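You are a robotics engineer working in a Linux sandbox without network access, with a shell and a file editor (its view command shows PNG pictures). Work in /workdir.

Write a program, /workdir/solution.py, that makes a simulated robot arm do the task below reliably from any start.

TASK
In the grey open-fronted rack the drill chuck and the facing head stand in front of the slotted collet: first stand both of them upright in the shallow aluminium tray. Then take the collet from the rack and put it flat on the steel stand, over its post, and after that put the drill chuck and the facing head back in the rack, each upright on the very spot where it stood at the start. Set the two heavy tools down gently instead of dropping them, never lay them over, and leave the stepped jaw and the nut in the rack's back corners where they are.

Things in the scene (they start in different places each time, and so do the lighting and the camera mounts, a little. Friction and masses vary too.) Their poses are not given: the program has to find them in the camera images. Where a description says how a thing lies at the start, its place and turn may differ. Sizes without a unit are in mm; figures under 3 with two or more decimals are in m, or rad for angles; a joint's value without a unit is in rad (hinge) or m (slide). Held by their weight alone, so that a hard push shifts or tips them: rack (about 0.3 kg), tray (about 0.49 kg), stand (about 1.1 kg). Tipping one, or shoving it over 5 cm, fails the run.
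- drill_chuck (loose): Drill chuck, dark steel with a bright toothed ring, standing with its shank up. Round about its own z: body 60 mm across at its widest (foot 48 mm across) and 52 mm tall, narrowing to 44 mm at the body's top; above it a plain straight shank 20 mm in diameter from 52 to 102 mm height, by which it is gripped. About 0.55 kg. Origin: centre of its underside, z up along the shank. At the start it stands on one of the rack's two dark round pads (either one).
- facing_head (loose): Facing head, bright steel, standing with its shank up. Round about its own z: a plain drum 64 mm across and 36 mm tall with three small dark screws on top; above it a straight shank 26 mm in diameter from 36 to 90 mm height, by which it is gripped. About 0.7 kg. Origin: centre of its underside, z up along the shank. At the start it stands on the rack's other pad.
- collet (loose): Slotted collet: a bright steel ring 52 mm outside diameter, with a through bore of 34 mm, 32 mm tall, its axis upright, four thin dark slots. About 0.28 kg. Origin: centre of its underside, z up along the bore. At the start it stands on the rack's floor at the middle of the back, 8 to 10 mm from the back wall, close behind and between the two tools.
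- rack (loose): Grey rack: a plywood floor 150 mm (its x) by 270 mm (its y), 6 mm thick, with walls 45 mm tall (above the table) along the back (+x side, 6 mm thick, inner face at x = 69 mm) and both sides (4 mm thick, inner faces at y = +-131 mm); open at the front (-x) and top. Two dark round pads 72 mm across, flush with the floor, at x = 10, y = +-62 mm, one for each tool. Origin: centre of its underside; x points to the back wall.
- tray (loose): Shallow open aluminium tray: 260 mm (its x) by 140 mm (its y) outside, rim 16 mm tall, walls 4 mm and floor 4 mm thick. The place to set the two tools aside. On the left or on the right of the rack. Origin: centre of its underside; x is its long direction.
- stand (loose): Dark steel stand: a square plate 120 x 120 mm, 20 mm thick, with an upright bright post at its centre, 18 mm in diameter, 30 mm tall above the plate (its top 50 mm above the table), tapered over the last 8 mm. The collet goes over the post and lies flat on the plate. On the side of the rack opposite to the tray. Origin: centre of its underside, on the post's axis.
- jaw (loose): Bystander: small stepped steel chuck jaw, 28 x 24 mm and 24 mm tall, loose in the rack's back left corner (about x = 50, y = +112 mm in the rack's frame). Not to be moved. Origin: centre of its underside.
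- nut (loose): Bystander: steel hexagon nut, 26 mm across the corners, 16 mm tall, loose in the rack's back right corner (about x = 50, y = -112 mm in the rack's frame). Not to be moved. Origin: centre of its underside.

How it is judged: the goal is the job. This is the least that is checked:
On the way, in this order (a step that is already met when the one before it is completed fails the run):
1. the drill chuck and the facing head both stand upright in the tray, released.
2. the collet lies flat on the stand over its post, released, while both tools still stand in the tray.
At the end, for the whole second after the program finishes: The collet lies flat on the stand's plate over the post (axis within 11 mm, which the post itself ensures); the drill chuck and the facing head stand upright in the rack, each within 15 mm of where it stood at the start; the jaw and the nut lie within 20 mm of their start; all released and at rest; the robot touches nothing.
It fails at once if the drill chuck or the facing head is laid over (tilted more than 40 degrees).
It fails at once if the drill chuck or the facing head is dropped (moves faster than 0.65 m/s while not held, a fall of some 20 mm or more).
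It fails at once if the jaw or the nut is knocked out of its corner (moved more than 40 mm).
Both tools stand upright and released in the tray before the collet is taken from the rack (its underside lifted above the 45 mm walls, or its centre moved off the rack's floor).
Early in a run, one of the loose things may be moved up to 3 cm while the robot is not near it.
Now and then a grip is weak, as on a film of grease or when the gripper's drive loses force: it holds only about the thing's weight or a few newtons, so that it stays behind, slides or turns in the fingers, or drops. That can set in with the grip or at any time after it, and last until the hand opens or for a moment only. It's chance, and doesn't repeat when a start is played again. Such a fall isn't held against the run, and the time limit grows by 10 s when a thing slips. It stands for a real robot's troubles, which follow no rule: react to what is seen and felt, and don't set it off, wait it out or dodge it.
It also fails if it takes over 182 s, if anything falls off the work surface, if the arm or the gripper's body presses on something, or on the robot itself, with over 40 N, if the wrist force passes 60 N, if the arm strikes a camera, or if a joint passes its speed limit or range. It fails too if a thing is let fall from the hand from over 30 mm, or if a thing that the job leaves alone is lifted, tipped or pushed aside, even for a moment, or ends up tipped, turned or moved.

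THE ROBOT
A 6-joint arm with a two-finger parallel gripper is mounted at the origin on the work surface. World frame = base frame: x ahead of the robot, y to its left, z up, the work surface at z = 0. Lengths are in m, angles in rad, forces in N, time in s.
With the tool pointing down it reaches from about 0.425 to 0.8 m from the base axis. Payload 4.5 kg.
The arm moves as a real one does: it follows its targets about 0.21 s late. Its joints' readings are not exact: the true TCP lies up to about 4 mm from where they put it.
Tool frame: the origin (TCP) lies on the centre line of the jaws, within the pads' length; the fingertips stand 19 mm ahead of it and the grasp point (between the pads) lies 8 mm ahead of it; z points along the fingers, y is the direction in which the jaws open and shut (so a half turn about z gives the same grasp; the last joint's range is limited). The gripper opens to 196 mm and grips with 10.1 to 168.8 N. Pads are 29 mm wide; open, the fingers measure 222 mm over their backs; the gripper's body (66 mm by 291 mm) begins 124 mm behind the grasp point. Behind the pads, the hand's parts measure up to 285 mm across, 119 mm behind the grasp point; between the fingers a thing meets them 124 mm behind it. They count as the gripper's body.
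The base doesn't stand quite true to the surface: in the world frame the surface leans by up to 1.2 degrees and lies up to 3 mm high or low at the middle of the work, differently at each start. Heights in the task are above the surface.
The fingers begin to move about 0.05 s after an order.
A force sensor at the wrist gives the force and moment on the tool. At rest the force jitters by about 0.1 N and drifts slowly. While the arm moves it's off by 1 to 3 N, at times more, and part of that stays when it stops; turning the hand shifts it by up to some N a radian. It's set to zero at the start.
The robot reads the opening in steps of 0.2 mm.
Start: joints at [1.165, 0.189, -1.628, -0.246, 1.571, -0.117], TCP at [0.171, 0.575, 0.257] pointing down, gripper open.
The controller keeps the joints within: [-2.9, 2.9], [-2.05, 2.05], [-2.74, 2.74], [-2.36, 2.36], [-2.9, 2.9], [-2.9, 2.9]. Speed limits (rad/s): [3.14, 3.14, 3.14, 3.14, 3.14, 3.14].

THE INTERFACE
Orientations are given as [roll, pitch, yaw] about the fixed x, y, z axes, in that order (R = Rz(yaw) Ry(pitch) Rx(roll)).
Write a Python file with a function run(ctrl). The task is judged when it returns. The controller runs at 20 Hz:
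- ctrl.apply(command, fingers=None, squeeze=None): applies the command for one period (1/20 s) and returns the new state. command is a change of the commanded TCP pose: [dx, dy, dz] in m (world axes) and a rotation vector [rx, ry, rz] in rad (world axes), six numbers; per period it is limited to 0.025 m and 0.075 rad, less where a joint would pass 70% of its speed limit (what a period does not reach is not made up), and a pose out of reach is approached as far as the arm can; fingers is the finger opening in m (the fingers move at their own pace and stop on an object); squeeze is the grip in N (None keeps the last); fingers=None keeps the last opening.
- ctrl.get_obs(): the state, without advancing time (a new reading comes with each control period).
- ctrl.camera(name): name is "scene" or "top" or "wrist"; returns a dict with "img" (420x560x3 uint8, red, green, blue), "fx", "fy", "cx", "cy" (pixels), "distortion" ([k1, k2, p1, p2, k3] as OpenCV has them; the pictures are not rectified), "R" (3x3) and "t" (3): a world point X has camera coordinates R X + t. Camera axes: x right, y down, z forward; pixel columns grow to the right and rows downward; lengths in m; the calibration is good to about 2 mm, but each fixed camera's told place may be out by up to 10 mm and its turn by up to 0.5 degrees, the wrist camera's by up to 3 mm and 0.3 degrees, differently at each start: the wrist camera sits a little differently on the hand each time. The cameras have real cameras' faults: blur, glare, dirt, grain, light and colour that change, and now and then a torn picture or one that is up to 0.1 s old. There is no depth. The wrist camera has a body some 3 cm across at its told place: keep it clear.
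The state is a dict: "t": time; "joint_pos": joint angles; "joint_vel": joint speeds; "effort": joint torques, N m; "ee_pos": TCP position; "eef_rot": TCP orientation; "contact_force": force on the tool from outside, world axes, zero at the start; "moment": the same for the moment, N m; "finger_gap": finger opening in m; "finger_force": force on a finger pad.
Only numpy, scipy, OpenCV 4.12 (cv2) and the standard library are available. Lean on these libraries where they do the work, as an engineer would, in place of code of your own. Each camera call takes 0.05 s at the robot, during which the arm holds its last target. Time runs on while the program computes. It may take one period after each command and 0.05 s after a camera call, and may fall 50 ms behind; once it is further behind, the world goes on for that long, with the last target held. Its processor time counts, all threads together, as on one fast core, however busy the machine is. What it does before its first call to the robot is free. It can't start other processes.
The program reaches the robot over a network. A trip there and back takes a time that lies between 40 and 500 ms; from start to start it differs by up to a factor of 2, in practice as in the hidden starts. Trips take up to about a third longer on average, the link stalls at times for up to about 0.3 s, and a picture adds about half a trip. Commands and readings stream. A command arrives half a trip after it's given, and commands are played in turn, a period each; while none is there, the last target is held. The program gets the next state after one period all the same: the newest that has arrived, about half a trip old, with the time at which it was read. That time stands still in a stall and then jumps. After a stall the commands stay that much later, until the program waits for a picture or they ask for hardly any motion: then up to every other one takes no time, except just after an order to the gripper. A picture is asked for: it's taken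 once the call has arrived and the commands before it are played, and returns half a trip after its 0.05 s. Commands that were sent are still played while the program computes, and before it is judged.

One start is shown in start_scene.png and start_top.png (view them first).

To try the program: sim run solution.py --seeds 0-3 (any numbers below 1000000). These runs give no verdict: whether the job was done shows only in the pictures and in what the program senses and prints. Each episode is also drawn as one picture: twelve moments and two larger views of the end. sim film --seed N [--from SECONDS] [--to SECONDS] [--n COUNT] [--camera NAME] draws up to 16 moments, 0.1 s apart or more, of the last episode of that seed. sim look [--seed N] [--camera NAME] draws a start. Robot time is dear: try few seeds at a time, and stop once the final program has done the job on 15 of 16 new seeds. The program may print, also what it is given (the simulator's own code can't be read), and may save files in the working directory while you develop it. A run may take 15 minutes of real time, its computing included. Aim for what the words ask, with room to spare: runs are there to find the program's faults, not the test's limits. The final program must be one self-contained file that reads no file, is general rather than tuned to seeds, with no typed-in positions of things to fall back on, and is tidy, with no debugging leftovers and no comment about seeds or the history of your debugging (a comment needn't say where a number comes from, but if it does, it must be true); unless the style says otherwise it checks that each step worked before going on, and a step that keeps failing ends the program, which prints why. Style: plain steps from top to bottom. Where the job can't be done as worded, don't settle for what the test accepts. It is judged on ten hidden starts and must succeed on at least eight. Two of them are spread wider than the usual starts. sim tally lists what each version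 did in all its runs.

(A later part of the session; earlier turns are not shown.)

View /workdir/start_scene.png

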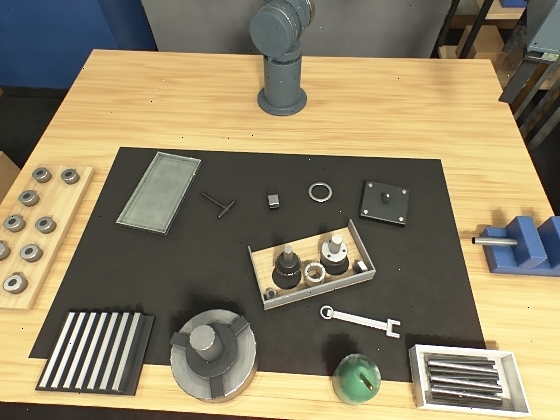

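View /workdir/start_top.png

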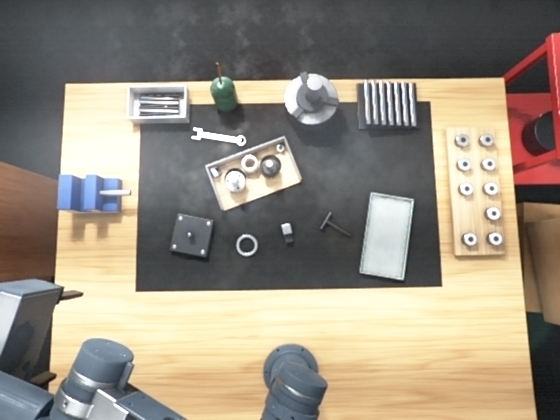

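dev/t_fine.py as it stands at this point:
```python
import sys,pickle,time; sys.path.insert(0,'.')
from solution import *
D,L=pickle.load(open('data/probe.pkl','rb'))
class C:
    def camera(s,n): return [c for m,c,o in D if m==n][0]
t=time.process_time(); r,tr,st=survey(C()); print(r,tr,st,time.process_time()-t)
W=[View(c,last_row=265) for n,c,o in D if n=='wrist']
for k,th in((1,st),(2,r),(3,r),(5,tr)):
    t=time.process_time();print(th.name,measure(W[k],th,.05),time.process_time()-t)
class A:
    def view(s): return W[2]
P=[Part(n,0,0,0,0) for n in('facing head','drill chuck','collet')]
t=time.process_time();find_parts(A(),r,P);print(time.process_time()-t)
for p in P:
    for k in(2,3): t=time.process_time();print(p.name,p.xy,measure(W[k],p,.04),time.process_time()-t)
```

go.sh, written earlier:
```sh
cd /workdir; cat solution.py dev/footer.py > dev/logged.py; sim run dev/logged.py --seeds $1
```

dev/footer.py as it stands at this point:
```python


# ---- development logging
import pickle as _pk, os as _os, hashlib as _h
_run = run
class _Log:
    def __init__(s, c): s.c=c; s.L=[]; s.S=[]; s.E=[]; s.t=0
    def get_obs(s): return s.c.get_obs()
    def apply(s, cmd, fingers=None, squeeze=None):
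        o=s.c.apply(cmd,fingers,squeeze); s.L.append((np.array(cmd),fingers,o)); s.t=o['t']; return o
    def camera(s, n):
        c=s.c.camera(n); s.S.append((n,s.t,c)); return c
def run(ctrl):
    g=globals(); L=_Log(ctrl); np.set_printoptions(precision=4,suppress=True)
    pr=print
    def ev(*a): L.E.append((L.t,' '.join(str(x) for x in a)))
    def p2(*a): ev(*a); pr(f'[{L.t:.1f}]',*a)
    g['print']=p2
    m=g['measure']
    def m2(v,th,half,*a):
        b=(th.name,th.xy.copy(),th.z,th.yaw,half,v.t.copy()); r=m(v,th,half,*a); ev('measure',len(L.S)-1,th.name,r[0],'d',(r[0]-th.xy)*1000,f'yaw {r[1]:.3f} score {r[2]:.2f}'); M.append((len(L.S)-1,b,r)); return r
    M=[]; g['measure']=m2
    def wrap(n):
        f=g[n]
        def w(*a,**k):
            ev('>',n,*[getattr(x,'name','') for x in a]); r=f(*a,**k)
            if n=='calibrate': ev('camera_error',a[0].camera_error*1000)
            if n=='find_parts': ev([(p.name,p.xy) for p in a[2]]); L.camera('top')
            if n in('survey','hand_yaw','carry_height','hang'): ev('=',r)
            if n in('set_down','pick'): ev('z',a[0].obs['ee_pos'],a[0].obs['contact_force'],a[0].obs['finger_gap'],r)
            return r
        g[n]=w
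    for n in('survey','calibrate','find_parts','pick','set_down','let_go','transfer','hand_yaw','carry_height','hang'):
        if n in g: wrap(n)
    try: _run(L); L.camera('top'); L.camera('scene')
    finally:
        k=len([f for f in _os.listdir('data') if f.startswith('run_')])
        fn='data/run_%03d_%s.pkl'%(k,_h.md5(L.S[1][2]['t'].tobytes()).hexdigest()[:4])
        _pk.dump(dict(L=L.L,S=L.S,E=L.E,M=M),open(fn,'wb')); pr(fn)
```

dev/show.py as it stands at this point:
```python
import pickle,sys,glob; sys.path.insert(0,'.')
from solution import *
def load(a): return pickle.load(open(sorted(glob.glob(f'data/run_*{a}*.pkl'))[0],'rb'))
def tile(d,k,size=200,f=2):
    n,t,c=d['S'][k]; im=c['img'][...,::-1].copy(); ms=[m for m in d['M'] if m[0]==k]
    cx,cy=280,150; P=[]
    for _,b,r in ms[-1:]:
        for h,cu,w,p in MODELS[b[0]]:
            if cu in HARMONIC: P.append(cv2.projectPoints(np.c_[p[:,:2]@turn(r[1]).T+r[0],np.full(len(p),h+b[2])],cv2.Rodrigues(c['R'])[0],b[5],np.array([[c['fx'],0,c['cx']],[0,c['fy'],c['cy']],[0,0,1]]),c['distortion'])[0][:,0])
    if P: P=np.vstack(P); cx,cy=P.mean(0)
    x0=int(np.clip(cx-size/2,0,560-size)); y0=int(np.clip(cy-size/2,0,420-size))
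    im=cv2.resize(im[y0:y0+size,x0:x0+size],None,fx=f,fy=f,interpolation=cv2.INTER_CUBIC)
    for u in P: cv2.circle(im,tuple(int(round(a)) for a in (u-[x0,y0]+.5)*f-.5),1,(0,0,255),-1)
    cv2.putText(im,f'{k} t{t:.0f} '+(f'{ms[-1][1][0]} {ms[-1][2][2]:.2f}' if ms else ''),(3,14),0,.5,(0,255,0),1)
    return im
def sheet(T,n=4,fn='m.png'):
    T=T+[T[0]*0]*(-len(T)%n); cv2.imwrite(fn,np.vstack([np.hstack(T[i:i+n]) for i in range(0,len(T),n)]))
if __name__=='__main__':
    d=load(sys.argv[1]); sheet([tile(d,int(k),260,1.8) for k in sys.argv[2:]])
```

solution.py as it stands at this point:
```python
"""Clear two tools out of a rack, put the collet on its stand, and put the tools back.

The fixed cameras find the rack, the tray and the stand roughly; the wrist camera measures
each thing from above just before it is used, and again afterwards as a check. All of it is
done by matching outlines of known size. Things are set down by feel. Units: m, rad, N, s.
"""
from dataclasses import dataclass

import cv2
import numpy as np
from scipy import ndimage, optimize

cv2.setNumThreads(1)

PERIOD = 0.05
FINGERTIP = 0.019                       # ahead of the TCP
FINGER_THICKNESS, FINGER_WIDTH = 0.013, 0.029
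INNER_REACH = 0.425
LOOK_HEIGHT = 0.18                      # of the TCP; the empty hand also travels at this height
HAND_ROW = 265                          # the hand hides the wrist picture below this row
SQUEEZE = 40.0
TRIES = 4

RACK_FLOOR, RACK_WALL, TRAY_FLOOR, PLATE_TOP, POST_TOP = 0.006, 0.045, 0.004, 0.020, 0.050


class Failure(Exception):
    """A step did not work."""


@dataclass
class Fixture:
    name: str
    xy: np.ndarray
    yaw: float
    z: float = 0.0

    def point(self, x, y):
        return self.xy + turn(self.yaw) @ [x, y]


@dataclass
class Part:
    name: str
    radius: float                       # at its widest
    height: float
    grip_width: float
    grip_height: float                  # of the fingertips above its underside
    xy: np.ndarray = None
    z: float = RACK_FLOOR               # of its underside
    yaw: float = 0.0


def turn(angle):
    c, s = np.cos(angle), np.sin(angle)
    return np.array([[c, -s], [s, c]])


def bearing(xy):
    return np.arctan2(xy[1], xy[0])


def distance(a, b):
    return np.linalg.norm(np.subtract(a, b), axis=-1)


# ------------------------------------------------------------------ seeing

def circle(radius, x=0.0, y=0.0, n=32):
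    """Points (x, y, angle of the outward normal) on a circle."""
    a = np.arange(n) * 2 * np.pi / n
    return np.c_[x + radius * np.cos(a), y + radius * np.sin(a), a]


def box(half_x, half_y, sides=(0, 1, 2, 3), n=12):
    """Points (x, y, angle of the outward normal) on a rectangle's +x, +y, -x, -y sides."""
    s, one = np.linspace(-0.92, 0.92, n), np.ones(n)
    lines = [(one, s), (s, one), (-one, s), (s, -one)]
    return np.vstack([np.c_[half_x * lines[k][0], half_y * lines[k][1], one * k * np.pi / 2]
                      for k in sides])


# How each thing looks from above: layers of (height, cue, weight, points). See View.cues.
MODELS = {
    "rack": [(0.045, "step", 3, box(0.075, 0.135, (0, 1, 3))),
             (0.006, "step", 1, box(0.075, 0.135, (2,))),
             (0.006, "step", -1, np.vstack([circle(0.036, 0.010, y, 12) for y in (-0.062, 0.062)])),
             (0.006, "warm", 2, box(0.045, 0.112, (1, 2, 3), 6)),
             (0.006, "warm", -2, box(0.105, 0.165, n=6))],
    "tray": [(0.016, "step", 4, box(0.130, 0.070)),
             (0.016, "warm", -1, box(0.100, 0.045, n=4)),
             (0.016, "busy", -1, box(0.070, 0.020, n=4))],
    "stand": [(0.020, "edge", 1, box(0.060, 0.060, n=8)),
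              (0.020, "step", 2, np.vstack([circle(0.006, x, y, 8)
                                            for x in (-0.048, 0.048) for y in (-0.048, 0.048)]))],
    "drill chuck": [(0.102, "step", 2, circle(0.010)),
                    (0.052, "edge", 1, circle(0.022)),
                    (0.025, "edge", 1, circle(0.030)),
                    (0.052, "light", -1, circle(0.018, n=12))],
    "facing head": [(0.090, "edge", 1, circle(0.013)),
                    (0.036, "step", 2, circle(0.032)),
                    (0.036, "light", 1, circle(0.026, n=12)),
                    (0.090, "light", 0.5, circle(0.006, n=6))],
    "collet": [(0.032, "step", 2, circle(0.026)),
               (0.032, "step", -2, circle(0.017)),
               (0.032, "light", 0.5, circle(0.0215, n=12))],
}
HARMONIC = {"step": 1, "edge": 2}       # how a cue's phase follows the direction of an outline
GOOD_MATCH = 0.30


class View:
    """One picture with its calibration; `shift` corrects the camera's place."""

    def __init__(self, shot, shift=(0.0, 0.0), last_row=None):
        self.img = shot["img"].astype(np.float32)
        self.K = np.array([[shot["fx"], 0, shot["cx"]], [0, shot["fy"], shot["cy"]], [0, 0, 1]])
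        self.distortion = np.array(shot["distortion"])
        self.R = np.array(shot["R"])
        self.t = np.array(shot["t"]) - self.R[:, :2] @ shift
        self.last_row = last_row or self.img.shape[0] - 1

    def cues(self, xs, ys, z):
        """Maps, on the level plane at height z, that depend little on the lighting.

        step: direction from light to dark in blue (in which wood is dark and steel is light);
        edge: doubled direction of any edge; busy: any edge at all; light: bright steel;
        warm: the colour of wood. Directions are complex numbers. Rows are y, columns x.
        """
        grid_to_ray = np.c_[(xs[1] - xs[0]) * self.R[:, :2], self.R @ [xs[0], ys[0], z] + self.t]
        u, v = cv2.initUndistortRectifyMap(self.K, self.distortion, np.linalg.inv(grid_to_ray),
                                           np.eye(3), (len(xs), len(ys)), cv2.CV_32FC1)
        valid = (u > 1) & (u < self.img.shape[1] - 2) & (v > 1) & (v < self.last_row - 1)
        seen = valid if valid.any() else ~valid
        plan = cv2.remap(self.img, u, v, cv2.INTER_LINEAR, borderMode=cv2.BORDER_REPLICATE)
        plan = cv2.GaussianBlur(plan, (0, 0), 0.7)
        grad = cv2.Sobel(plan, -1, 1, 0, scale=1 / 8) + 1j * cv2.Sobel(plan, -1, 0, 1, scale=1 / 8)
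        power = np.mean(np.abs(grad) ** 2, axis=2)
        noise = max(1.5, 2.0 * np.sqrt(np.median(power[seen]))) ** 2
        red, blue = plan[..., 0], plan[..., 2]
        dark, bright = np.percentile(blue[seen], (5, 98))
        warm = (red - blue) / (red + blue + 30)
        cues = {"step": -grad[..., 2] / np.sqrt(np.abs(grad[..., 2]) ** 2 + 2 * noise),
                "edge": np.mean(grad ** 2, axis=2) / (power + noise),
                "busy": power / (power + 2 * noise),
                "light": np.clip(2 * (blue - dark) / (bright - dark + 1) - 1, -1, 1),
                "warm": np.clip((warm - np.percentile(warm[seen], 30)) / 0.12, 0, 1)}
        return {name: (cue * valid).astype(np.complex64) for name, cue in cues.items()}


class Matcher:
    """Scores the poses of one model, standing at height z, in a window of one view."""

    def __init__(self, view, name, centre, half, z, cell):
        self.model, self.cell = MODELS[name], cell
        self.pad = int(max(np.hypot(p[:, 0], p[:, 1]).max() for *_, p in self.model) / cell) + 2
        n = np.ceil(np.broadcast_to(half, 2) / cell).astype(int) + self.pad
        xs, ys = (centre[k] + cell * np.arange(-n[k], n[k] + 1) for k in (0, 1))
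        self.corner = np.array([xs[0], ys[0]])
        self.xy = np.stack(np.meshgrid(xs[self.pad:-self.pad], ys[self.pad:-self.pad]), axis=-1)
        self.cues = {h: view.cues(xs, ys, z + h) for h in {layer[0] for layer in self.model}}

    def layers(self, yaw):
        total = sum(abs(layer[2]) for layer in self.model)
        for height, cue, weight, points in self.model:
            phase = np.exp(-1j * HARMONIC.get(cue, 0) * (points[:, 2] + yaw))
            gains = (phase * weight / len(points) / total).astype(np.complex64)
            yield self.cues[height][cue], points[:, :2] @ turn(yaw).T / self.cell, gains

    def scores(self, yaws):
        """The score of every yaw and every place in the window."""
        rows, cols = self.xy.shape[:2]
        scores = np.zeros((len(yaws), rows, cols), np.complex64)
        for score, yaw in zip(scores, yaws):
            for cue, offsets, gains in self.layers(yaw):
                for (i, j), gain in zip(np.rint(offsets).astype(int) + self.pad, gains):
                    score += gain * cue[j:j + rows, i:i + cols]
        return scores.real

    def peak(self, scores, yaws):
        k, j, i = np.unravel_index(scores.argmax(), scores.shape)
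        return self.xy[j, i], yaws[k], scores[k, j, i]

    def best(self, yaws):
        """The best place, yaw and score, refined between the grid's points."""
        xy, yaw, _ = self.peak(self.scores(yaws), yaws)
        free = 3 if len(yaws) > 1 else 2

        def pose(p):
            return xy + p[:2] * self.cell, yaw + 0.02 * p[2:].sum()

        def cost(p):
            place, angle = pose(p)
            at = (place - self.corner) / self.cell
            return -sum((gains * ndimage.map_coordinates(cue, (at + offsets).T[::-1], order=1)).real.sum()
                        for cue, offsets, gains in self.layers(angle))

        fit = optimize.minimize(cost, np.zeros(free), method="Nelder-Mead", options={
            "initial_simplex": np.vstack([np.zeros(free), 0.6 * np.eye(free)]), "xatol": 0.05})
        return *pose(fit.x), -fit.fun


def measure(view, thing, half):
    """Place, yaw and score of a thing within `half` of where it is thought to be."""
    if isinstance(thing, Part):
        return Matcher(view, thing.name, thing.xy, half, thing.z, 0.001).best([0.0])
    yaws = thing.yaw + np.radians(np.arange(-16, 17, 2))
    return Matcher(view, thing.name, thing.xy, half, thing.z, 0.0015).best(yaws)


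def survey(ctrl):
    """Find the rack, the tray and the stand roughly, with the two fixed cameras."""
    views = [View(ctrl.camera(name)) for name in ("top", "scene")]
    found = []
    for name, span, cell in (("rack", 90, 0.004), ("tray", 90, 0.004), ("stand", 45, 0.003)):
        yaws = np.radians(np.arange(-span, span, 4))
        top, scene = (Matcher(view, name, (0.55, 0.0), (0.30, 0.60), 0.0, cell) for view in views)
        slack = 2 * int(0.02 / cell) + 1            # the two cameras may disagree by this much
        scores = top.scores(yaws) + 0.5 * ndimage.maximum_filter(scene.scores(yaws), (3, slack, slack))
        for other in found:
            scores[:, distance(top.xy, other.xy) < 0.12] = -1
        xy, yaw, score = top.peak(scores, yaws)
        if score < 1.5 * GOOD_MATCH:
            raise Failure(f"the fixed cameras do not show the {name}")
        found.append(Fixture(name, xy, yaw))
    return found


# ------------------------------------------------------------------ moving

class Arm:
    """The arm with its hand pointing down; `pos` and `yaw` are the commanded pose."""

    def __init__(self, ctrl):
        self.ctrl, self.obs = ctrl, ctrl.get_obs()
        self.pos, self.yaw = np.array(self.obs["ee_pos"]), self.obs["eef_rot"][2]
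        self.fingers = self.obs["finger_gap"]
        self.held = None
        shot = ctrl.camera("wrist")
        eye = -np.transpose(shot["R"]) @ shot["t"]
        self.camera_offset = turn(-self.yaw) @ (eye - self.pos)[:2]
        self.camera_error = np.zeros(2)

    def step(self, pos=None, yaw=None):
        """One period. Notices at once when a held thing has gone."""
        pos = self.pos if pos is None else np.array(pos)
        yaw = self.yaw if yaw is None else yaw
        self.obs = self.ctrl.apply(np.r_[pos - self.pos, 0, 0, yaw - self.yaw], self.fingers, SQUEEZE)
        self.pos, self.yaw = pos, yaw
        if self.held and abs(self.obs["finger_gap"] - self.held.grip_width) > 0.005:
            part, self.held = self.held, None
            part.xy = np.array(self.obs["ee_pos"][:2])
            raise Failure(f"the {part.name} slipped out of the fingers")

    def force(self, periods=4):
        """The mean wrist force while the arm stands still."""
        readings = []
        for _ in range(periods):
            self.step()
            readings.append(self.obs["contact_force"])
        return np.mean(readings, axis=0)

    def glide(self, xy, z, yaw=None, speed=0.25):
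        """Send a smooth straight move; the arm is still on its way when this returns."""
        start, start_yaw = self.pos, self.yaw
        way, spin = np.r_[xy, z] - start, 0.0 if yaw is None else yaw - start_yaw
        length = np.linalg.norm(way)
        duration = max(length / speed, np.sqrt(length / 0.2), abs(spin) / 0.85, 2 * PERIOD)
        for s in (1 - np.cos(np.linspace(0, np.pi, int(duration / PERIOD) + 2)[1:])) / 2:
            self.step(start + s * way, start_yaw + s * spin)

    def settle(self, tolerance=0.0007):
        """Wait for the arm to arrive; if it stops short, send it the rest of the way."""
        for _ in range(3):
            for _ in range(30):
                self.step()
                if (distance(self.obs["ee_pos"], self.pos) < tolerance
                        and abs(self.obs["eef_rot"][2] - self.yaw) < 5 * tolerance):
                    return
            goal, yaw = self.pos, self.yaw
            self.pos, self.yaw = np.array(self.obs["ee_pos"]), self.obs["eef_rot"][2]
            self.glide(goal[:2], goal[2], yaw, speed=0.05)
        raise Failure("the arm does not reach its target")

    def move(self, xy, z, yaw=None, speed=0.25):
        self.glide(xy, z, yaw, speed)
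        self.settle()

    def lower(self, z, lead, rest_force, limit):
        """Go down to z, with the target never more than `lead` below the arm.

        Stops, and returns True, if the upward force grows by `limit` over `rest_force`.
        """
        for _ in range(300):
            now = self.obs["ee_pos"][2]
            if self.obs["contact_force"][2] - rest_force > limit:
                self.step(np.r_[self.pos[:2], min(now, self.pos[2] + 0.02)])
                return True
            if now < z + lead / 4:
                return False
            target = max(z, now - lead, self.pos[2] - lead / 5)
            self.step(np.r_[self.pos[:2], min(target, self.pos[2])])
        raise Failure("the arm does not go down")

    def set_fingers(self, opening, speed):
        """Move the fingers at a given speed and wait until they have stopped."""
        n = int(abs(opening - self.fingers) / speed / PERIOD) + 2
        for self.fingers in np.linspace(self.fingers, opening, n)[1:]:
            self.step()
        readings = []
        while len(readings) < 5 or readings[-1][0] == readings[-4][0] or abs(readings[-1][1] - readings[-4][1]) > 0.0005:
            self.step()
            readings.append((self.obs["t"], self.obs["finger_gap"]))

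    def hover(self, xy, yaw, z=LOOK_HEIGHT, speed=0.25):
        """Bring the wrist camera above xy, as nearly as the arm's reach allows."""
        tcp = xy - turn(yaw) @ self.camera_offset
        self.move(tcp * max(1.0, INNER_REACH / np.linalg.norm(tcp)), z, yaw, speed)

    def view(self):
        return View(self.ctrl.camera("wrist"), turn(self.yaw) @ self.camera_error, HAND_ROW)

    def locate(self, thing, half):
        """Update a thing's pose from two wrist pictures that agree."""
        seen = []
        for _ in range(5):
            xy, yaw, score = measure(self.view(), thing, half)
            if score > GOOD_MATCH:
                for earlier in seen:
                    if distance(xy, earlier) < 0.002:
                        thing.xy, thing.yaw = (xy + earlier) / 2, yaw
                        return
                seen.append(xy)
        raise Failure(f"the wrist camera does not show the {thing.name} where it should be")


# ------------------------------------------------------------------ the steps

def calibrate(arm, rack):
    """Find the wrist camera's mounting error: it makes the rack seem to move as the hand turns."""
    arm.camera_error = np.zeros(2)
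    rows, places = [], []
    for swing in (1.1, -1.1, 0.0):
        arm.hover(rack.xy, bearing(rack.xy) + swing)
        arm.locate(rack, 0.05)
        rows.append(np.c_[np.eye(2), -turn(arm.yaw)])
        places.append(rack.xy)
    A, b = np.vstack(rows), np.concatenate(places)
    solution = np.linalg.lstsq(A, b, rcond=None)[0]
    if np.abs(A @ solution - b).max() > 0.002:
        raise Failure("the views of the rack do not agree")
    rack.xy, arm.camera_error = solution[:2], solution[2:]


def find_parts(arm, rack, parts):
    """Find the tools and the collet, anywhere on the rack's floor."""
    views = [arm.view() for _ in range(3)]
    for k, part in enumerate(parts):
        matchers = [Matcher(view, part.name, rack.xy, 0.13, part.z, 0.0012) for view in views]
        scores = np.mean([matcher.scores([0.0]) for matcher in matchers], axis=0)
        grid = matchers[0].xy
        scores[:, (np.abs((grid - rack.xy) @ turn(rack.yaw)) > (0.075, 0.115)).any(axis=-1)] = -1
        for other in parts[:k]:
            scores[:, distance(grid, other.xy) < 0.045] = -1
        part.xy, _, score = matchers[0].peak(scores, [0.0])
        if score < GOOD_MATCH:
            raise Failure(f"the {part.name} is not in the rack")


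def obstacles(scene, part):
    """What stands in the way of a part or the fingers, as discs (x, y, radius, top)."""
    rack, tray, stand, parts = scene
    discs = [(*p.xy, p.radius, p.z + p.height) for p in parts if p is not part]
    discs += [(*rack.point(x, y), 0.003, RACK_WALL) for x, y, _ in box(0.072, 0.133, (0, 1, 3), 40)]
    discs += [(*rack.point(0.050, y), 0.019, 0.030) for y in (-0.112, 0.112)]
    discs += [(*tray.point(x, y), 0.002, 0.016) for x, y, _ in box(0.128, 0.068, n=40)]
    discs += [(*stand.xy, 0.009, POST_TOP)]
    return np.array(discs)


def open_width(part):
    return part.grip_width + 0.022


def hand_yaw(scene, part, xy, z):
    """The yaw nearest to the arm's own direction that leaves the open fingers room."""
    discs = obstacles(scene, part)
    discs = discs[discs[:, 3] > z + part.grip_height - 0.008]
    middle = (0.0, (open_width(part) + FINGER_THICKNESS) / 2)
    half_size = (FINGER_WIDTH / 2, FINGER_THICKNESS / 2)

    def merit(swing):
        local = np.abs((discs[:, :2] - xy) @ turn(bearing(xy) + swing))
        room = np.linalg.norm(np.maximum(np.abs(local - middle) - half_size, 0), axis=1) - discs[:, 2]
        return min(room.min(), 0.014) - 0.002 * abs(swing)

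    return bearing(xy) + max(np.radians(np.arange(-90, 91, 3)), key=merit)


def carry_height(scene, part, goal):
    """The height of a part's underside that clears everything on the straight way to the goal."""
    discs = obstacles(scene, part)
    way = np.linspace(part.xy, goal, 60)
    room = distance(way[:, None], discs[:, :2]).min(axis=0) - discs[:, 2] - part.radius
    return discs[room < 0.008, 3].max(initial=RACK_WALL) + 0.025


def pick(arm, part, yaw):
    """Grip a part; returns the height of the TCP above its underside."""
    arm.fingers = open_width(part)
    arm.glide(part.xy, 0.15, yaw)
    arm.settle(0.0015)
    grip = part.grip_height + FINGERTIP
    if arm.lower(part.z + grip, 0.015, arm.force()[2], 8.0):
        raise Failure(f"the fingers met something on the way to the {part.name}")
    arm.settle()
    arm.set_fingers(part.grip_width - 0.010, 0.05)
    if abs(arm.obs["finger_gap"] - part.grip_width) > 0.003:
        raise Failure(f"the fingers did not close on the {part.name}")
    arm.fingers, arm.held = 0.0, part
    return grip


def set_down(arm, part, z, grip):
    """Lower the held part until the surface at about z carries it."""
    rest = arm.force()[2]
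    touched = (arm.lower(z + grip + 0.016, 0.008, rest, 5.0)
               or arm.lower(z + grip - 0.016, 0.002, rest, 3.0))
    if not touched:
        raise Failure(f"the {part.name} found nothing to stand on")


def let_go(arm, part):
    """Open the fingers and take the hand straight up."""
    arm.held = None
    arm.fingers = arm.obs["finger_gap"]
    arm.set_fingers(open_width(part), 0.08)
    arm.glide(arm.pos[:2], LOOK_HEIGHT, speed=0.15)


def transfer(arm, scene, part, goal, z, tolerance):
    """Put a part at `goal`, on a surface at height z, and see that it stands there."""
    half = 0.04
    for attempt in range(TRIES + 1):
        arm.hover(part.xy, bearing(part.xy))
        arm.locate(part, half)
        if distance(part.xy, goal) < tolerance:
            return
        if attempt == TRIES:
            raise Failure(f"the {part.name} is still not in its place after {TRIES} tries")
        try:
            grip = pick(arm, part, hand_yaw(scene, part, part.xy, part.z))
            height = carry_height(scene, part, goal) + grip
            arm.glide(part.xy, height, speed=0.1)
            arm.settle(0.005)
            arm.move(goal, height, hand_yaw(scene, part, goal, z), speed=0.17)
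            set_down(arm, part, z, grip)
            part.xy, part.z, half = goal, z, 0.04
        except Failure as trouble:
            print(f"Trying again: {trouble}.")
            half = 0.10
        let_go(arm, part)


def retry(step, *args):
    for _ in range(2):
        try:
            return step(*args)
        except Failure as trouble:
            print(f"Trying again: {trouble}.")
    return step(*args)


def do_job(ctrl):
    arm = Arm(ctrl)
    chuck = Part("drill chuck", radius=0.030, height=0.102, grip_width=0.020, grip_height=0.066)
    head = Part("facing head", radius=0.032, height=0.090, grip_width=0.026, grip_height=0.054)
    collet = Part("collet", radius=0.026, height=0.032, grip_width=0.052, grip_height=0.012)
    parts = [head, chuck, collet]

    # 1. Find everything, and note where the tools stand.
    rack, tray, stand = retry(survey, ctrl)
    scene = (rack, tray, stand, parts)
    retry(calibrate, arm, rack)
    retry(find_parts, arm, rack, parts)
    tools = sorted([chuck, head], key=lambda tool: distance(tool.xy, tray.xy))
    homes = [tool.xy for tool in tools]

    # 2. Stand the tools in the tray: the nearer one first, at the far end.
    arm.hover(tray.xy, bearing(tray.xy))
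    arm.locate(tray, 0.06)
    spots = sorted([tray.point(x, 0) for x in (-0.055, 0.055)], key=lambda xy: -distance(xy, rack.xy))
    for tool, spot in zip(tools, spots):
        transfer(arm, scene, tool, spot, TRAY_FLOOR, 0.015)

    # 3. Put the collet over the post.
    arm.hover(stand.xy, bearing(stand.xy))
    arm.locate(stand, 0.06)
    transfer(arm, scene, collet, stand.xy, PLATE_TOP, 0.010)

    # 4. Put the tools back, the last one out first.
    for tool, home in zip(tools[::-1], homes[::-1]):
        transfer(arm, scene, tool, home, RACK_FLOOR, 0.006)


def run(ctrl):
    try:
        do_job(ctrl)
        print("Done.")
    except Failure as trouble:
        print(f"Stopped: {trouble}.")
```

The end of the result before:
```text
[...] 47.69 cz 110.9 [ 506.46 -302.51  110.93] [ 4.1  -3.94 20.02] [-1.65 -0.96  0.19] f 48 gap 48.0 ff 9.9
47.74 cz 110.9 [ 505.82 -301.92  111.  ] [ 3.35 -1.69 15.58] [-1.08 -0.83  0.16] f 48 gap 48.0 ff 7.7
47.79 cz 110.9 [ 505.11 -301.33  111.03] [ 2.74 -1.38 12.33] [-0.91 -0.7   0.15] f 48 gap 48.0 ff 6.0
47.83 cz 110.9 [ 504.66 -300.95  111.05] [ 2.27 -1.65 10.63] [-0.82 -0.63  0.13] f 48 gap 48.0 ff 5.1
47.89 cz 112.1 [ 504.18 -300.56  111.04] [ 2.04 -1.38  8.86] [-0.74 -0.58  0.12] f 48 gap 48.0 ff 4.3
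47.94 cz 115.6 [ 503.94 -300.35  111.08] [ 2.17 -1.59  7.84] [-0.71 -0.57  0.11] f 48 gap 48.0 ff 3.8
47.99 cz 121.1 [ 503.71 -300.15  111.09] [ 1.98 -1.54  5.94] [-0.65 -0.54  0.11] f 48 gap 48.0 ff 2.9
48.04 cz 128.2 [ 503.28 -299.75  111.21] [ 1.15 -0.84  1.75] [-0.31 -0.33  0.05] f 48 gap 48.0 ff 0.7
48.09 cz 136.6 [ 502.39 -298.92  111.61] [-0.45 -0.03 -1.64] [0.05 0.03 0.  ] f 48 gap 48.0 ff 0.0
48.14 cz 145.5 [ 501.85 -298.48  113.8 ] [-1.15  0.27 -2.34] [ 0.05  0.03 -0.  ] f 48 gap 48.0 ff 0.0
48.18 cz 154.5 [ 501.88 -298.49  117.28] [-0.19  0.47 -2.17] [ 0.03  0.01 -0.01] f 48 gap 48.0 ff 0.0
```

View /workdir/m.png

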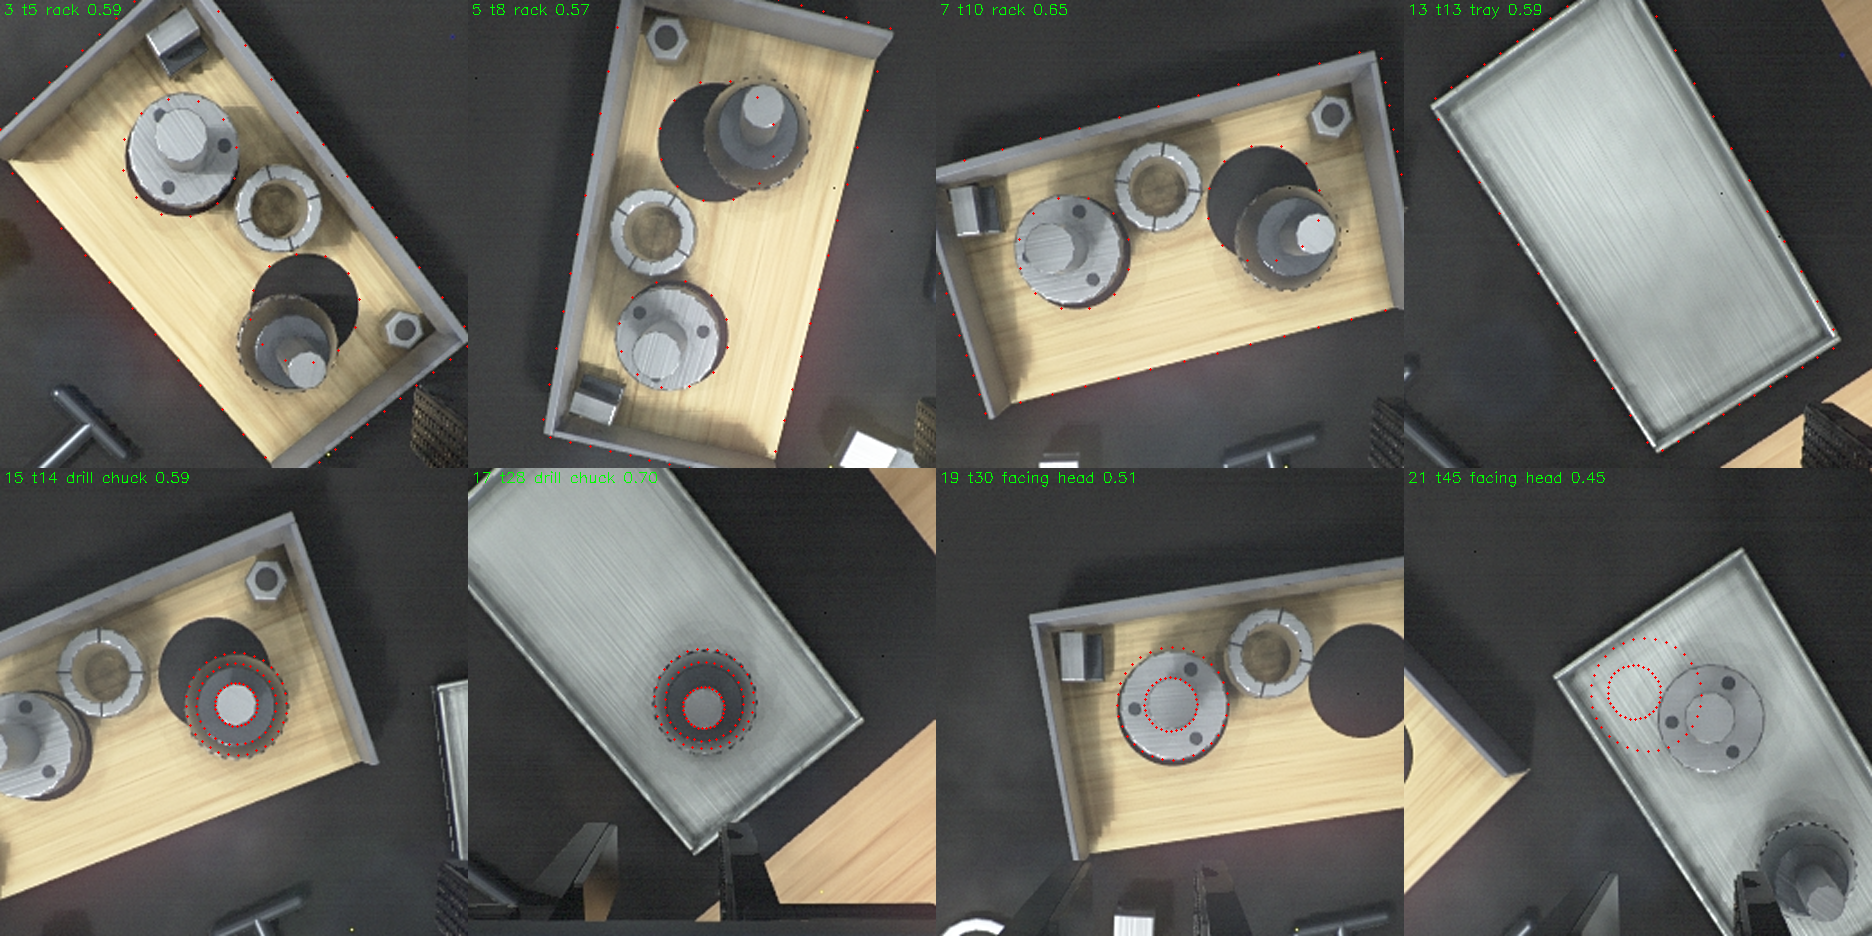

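```bash
cd /workdir; python3 - <<'E'
s=open('solution.py').read()
def rep(a,b):
    global s
    assert s.count(a)==1,a
    s=s.replace(a,b)
rep('''                    (0.036, "step", 2, circle(0.032)),
                    (0.036, "light", 1, circle(0.026, n=12)),
                    (0.090, "light", 0.5, circle(0.006, n=6))],''','''                    (0.036, "edge", 1.5, circle(0.032)),
                    (0.036, "step", -2, np.vstack([circle(0.004, x, y, 8)
                                                   for x, y, _ in circle(0.0235, n=3)]))],''')
rep('''        self.corner = np.array([xs[0], ys[0]])
''','''        self.corner = np.array([xs[0], ys[0]])
        self.eye, self.z = -view.R.T @ view.t, z
''')
rep("yield self.cues[height][cue], points","yield height, self.cues[height][cue], points")
rep("for cue, offsets, gains in self.layers(yaw):","for _, cue, offsets, gains in self.layers(yaw):")
a=s.index("    def best(self"); b=s.index("def survey")
s=s[:a]+'''    def score(self, xy, z, yaw):
        """The score of any one pose. What is higher than the maps' plane looks larger on it."""
        below_eye = (self.eye[:2] - self.corner) / self.cell
        total = 0.0
        for height, cue, offsets, gains in self.layers(yaw):
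            scale = (self.eye[2] - self.z - height) / (self.eye[2] - z - height)
            at = below_eye + scale * ((xy - self.eye[:2]) / self.cell + offsets)
            total += (gains * ndimage.map_coordinates(cue, at.T[::-1], order=1)).real.sum()
        return total

    def best(self, yaws, z_range):
        """The best place, height (within `z_range`), yaw and score, between the grid's points."""
        xy, yaw, _ = self.peak(self.scores(yaws), yaws)

        def pose(p):
            return xy + p[:2] * self.cell, self.z + z_range * np.tanh(p[2] / 3), yaw + 0.02 * p[3]

        fit = optimize.minimize(lambda p: -self.score(*pose(p)), np.zeros(4), method="Nelder-Mead",
                                options={"initial_simplex": np.eye(5, 4), "xatol": 0.05, "maxfev": 250})
        return *pose(fit.x), -fit.fun


def part_yaws(part):
    """The yaws to try: only the facing head, with its three screws, does not look round."""
    return np.radians(np.arange(0, 120, 6)) if part.name == "facing head" else [0.0]


def measure(view, thing, half):
    """Place, height, yaw and score of a thing within `half` of where it is thought to be."""
    if isinstance(thing, Part):
        return Matcher(view, thing.name, thing.xy, half, thing.z, 0.001).best(part_yaws(thing), 0.0)
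    yaws = thing.yaw + np.radians(np.arange(-16, 17, 2))
    return Matcher(view, thing.name, thing.xy, half, thing.z, 0.0015).best(yaws, 0.02)


'''+s[b:]
open('solution.py','w').write(s)
E
cat > dev/redo.py <<'E'
import sys; sys.path.insert(0,'dev')
from show import *
import time
np.set_printoptions(precision=1,suppress=True,linewidth=170)
d=load(sys.argv[1])
for k,b,r in d['M']:
    if len(sys.argv)>2 and b[0] not in sys.argv[2:]: continue
    v=View(d['S'][k][2],last_row=265); v.t=b[5]
    th=Fixture(b[0],b[1],b[3],b[2]) if b[0] in('rack','tray','stand') else Part(b[0],0,0,0,0,b[1],b[2])
    t=time.process_time(); x=measure(v,th,b[4]); print(k,b[0],x[0]*1000,f'z {x[1]*1000:.1f} yaw {x[2]:.3f} s {x[3]:.2f}  was',r[0]*1000,f'{r[-1]:.2f} {time.process_time()-t:.2f}s')
E
python3 dev/redo.py 000
python3 - <<'E'
import sys; sys.path.insert(0,'dev')
from show import *
d=load('000')
for k,(n,t,c) in enumerate(d['S']):
    if n!='wrist':
        for nm,xy,y in (('rack',(.56,-.06),.14),('tray',(.415,-.32),-.04),('stand',(.526,.404),.03)):
            print(n,t,nm,Matcher(View(c),nm,xy,.05,0,.002).best(y+np.radians(np.arange(-6,7,2)),0))
E
```

```text
3 rack [562.4 -63.2] z -4.4 yaw 0.146 s 0.62  was [562.3 -62.8] 0.59 0.06s
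4 rack [562.7 -62.5] z -5.2 yaw 0.156 s 0.62  was [562.4 -62.8] 0.59 0.06s
5 rack [565.1 -59.6] z -6.3 yaw 0.134 s 0.60  was [565.2 -59.7] 0.57 0.06s
6 rack [565.1 -59.7] z -6.1 yaw 0.134 s 0.60  was [565.2 -59.8] 0.57 0.06s
7 rack [561.8 -60.5] z -4.8 yaw 0.142 s 0.67  was [563.2 -60.2] 0.65 0.06s
8 rack [563.  -60.7] z -4.7 yaw 0.129 s 0.68  was [563.6 -60. ] 0.65 0.05s
13 tray [ 414.6 -321.1] z -2.8 yaw -0.045 s 0.59  was [ 414.7 -320.7] 0.59 0.03s
14 tray [ 415.2 -321. ] z -2.6 yaw -0.043 s 0.59  was [ 414.8 -321. ] 0.59 0.03s
15 drill chuck [ 563.  -131.1] z 6.0 yaw 0.000 s 0.59  was [ 563.1 -131.1] 0.59 0.02s
16 drill chuck [ 562.7 -130.3] z 6.0 yaw 0.019 s 0.59  was [ 562.5 -130.4] 0.58 0.02s
17 drill chuck [ 361.2 -319.3] z 4.0 yaw 0.006 s 0.70  was [ 361.3 -319.3] 0.70 0.02s
18 drill chuck [ 361.2 -319.2] z 4.0 yaw 0.006 s 0.70  was [ 361.2 -319.2] 0.70 0.02s
19 facing head [568.9   0.1] z 6.0 yaw 1.643 s 0.71  was [569.5   0.3] 0.51 0.03s
20 facing head [569.   -0.1] z 6.0 yaw 1.650 s 0.71  was [570.    0.3] 0.50 0.02s
21 facing head [ 469.4 -322.4] z 4.0 yaw 1.034 s 0.70  was [ 501.9 -299.3] 0.45 0.03s
22 facing head [ 469.3 -322.4] z 4.0 yaw 1.033 s 0.69  was [ 503.3 -299.6] 0.45 0.03s
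23 facing head [ 470.5 -322.8] z 4.0 yaw 1.071 s 0.80  was [ 506.2 -295.2] 0.49 0.08s
24 facing head [ 470.3 -322.6] z 4.0 yaw 1.047 s 0.80  was [ 512.1 -297.2] 0.51 0.08s
25 facing head [ 470.5 -323. ] z 4.0 yaw 1.059 s 0.79  was [ 506.3 -295.8] 0.49 0.07s
26 facing head [ 471.  -323.7] z 4.0 yaw 1.076 s 0.78  was [ 506.2 -295.9] 0.50 0.08s
27 facing head [ 470.9 -323.6] z 4.0 yaw 1.074 s 0.78  was [ 511.9 -297.7] 0.50 0.08s
28 facing head [ 471.  -323.7] z 4.0 yaw 1.077 s 0.77  was [ 506.2 -295.9] 0.50 0.08s
29 facing head [ 471.7 -324.4] z 4.0 yaw 1.097 s 0.76  was [ 512.2 -298.5] 0.51 0.08s
30 facing head [ 471.7 -324.4] z 4.0 yaw 1.097 s 0.76  was [ 512.  -296.3] 0.50 0.08s
31 facing head [ 471.9 -324.9] z 4.0 yaw 1.071 s 0.77  was [ 512.2 -298.4] 0.51 0.09s
top 0 rack (array([ 0.55985167, -0.0497709 ]), np.float64(0.0), np.float64(0.14591381114358565), np.float64(0.6807079315185547))
top 0 tray (array([ 0.41872891, -0.29130473]), np.float64(0.0), np.float64(-0.033601014084071956), np.float64(0.62091064453125))
top 0 stand (array([0.52277451, 0.41588378]), np.float64(0.0), np.float64(0.03425486479896308), np.float64(0.9081766605377197))
scene 0 rack (array([ 0.57326938, -0.06300701]), np.float64(0.0), np.float64(0.1323505386941925), np.float64(0.6703032851219177))
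scene 0 tray (array([ 0.43287556, -0.30144219]), np.float64(0.0), np.float64(-0.03415582307700418), np.float64(0.6511921286582947))
scene 0 stand (array([0.5361925 , 0.40050546]), np.float64(0.0), np.float64(0.03897384971640116), np.float64(0.886902928352356))
top 10.0833 rack (array([ 0.55784877, -0.0513057 ]), np.float64(0.0), np.float64(0.14471946971286703), np.float64(0.2678385376930237))
top 10.0833 tray (array([ 0.407525 , -0.3108068]), np.float64(0.0), np.float64(-0.037705710015435476), np.float64(0.5652768015861511))
top 10.0833 stand (array([0.52302547, 0.41552298]), np.float64(0.0), np.float64(0.027991069695212305), np.float64(0.8928879499435425))
top 58.8417 rack (array([ 0.55790966, -0.04901447]), np.float64(0.0), np.float64(0.14631099538969836), np.float64(0.6008411049842834))
top 58.8417 tray (array([ 0.40385898, -0.3058397 ]), np.float64(0.0), np.float64(-0.01359024026200668), np.float64(0.18336474895477295))
top 58.8417 stand (array([0.52299014, 0.41556023]), np.float64(0.0), np.float64(0.02888487794639344), np.float64(0.8926514387130737))
scene 58.8417 rack (array([ 0.57334837, -0.06282359]), np.float64(0.0), np.float64(0.14180786590259675), np.float64(0.7426308393478394))
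scene 58.8417 tray (array([ 0.42327573, -0.32004722]), np.float64(0.0), np.float64(-0.0341661290498055), np.float64(0.4846949279308319))
scene 58.8417 stand (array([0.53625026, 0.40012026]), np.float64(0.0), np.float64(0.03735604356940403), np.float64(0.8699941635131836))
```

```bash
cd /workdir; python3 - <<'E'
s=open('solution.py').read()
def rep(a,b):
    global s
    assert s.count(a)==1,a
    s=s.replace(a,b)
rep('''        cues = {"step": -grad[..., 2] / np.sqrt(np.abs(grad[..., 2]) ** 2 + 2 * noise),
                "edge": np.mean(grad ** 2, axis=2) / (power + noise),''','''        near = np.ones((3, 3), np.uint8)
        cues = {"step": -grad[..., 2] / np.sqrt(cv2.dilate(np.abs(grad[..., 2]) ** 2, near) + 2 * noise),
                "edge": np.mean(grad ** 2, axis=2) / (cv2.dilate(power, near) + noise),''')
rep('''            xy, yaw, score = measure(self.view(), thing, half)''','''            xy, z, yaw, score = measure(self.view(), thing, half)''')
rep('''thing.xy, thing.yaw = (xy + earlier) / 2, yaw''','''thing.xy, thing.z, thing.yaw = (xy + earlier) / 2, z, yaw''')
rep('''        matchers = [Matcher(view, part.name, rack.xy, 0.13, part.z, 0.0012) for view in views]
        scores = np.mean([matcher.scores([0.0]) for matcher in matchers], axis=0)''','''        part.z, yaws = rack.z + RACK_FLOOR, part_yaws(part)
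        matchers = [Matcher(view, part.name, rack.xy, 0.13, part.z, 0.0012) for view in views]
        scores = np.mean([matcher.scores(yaws) for matcher in matchers], axis=0)''')
rep("matchers[0].peak(scores, [0.0])","matchers[0].peak(scores, yaws)")
rep("spot, TRAY_FLOOR,","spot, tray.z + TRAY_FLOOR,")
rep("stand.xy, PLATE_TOP,","stand.xy, stand.z + PLATE_TOP,")
rep("home, RACK_FLOOR,","home, rack.z + RACK_FLOOR,")
rep("0.003, RACK_WALL) for","0.003, rack.z + RACK_WALL) for")
rep("0.019, 0.030) for","0.019, rack.z + 0.030) for")
rep("0.002, 0.016) for","0.002, tray.z + 0.016) for")
rep("0.009, POST_TOP)]","0.009, stand.z + POST_TOP)]")
rep("max(initial=RACK_WALL)","max(initial=part.z + 0.030)")
rep('''    arm.settle(0.0015)
    grip = part.grip_height + FINGERTIP
    if arm.lower(part.z + grip, 0.015,''','''    arm.glide(part.xy, part.z + max(part.height, RACK_WALL) + FINGERTIP + 0.010)
    arm.settle(0.0015)
    grip = part.grip_height + FINGERTIP
    if arm.lower(part.z + grip, 0.009,''')
rep("z + grip + 0.016, 0.008","z + grip + 0.008, 0.008")
rep("z + grip - 0.016, 0.002","z + grip - 0.014, 0.002")
open('solution.py','w').write(s)
s=open('dev/footer.py').read()
rep("yaw {r[1]:.3f} score {r[2]:.2f}","z {r[1]*1000:.1f} yaw {r[2]:.3f} score {r[3]:.2f}")
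rep("; r=f(*a,**k)\n            if n=='calibrate'","\n            if n=='set_down': L.camera('wrist'); ev('inhand',len(L.S)-1)\n            r=f(*a,**k)\n            if n=='pick': L.camera('wrist'); ev('inhand0',len(L.S)-1)\n            if n=='calibrate'")
open('dev/footer.py','w').write(s)
s=open('dev/show.py').read()
rep("turn(r[1])","turn(r[-2])"); rep("h+b[2]","h+(r[1] if len(r)>3 else b[2])"); rep("ms[-1][2][2]","ms[-1][2][-1]")
open('dev/show.py','w').write(s)
E
python3 dev/redo.py 000 | head -18; python3 dev/t_fine.py | head -1; time bash dev/go.sh 2-5
```

```text
3 rack [563.  -62.7] z -4.7 yaw 0.142 s 0.59  was [562.3 -62.8] 0.59 0.06s
4 rack [563.  -62.7] z -4.7 yaw 0.142 s 0.58  was [562.4 -62.8] 0.59 0.05s
5 rack [565.4 -59.5] z -4.4 yaw 0.135 s 0.56  was [565.2 -59.7] 0.57 0.05s
6 rack [565.4 -59.4] z -4.2 yaw 0.135 s 0.56  was [565.2 -59.8] 0.57 0.05s
7 rack [563.1 -60. ] z -4.8 yaw 0.142 s 0.63  was [563.2 -60.2] 0.65 0.05s
8 rack [563.1 -60. ] z -4.8 yaw 0.141 s 0.63  was [563.6 -60. ] 0.65 0.05s
13 tray [ 414.7 -320.8] z -3.4 yaw -0.037 s 0.54  was [ 414.7 -320.7] 0.59 0.02s
14 tray [ 414.8 -320.8] z -3.4 yaw -0.037 s 0.54  was [ 414.8 -321. ] 0.59 0.03s
15 drill chuck [ 562.9 -130.4] z 6.0 yaw -0.025 s 0.43  was [ 563.1 -131.1] 0.59 0.02s
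16 drill chuck [ 562.9 -130.3] z 6.0 yaw 0.029 s 0.43  was [ 562.5 -130.4] 0.58 0.02s
17 drill chuck [ 361.2 -319.4] z 4.0 yaw -0.006 s 0.61  was [ 361.3 -319.3] 0.70 0.02s
18 drill chuck [ 361.1 -319.3] z 4.0 yaw -0.001 s 0.59  was [ 361.2 -319.2] 0.70 0.02s
19 facing head [569.1   0.1] z 6.0 yaw 1.645 s 0.53  was [569.5   0.3] 0.51 0.02s
20 facing head [569.1   0.1] z 6.0 yaw 1.644 s 0.53  was [570.    0.3] 0.50 0.02s
21 facing head [ 469.4 -322.4] z 4.0 yaw 1.034 s 0.57  was [ 501.9 -299.3] 0.45 0.03s
22 facing head [ 469.4 -322.4] z 4.0 yaw 1.034 s 0.56  was [ 503.3 -299.6] 0.45 0.02s
23 facing head [ 470.3 -322.7] z 4.0 yaw 1.057 s 0.62  was [ 506.2 -295.2] 0.49 0.07s
24 facing head [ 470.4 -322.5] z 4.0 yaw 1.047 s 0.61  was [ 512.1 -297.2] 0.51 0.07s
Fixture(name='rack', xy=array([ 0.558, -0.052]), yaw=np.float64(0.17453292519943295), z=0.0) Fixture(name='tray', xy=array([ 0.418, -0.292]), yaw=np.float64(-0.03490658503988659), z=0.0) Fixture(name='stand', xy=array([0.523, 0.417]), yaw=np.float64(0.05235987755982989), z=0.0) 0.983637246
seed 2: ran (16.57 s, 1.26 s of it while the program computed)
  peaks (forces smoothed over 0.04 s; joint_speed as a share of its limit): {'wrist_N': 1.94, 'joint_speed': 0.46}
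  printed:
    [14.3] Stopped: the wrist camera does not show the tray where it should be.
    data/run_003_65e4.pkl
seed 3: ran (16.68 s, 1.29 s of it while the program computed)
  peaks (forces smoothed over 0.04 s; joint_speed as a share of its limit): {'wrist_N': 1.88, 'joint_speed': 0.46}
  printed:
    [14.6] Stopped: the wrist camera does not show the tray where it should be.
    data/run_002_a2d4.pkl
seed 4: ran (111.39 s, 1.31 s of it while the program computed)
  peaks (forces smoothed over 0.04 s; joint_speed as a share of its limit): {'wrist_N': 20.37, 'joint_speed': 0.46}
  printed:
    [109.5] Done.
    data/run_004_8c5d.pkl
seed 5: ran (4.58 s, 2.08 s of it while the program computed)
  peaks (forces smoothed over 0.04 s; joint_speed as a share of its limit): {'wrist_N': 0.04, 'joint_speed': 0.0}
  printed:
    [0.0] Trying again: the fixed cameras do not show the tray.
    [0.0] Trying again: the fixed cameras do not show the tray.
    [0.0] Stopped: the fixed cameras do not show the tray.
    data/run_001_3009.pkl
seed 2 drawn, picture: /workdir/pics/film_6_2.png
seed 3 drawn, picture: /workdir/pics/film_6_3.png
seed 4 drawn, picture: /workdir/pics/film_6_4.png
4 run

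real	1m40.894s
user	0m0.029s
sys	0m0.008s
```

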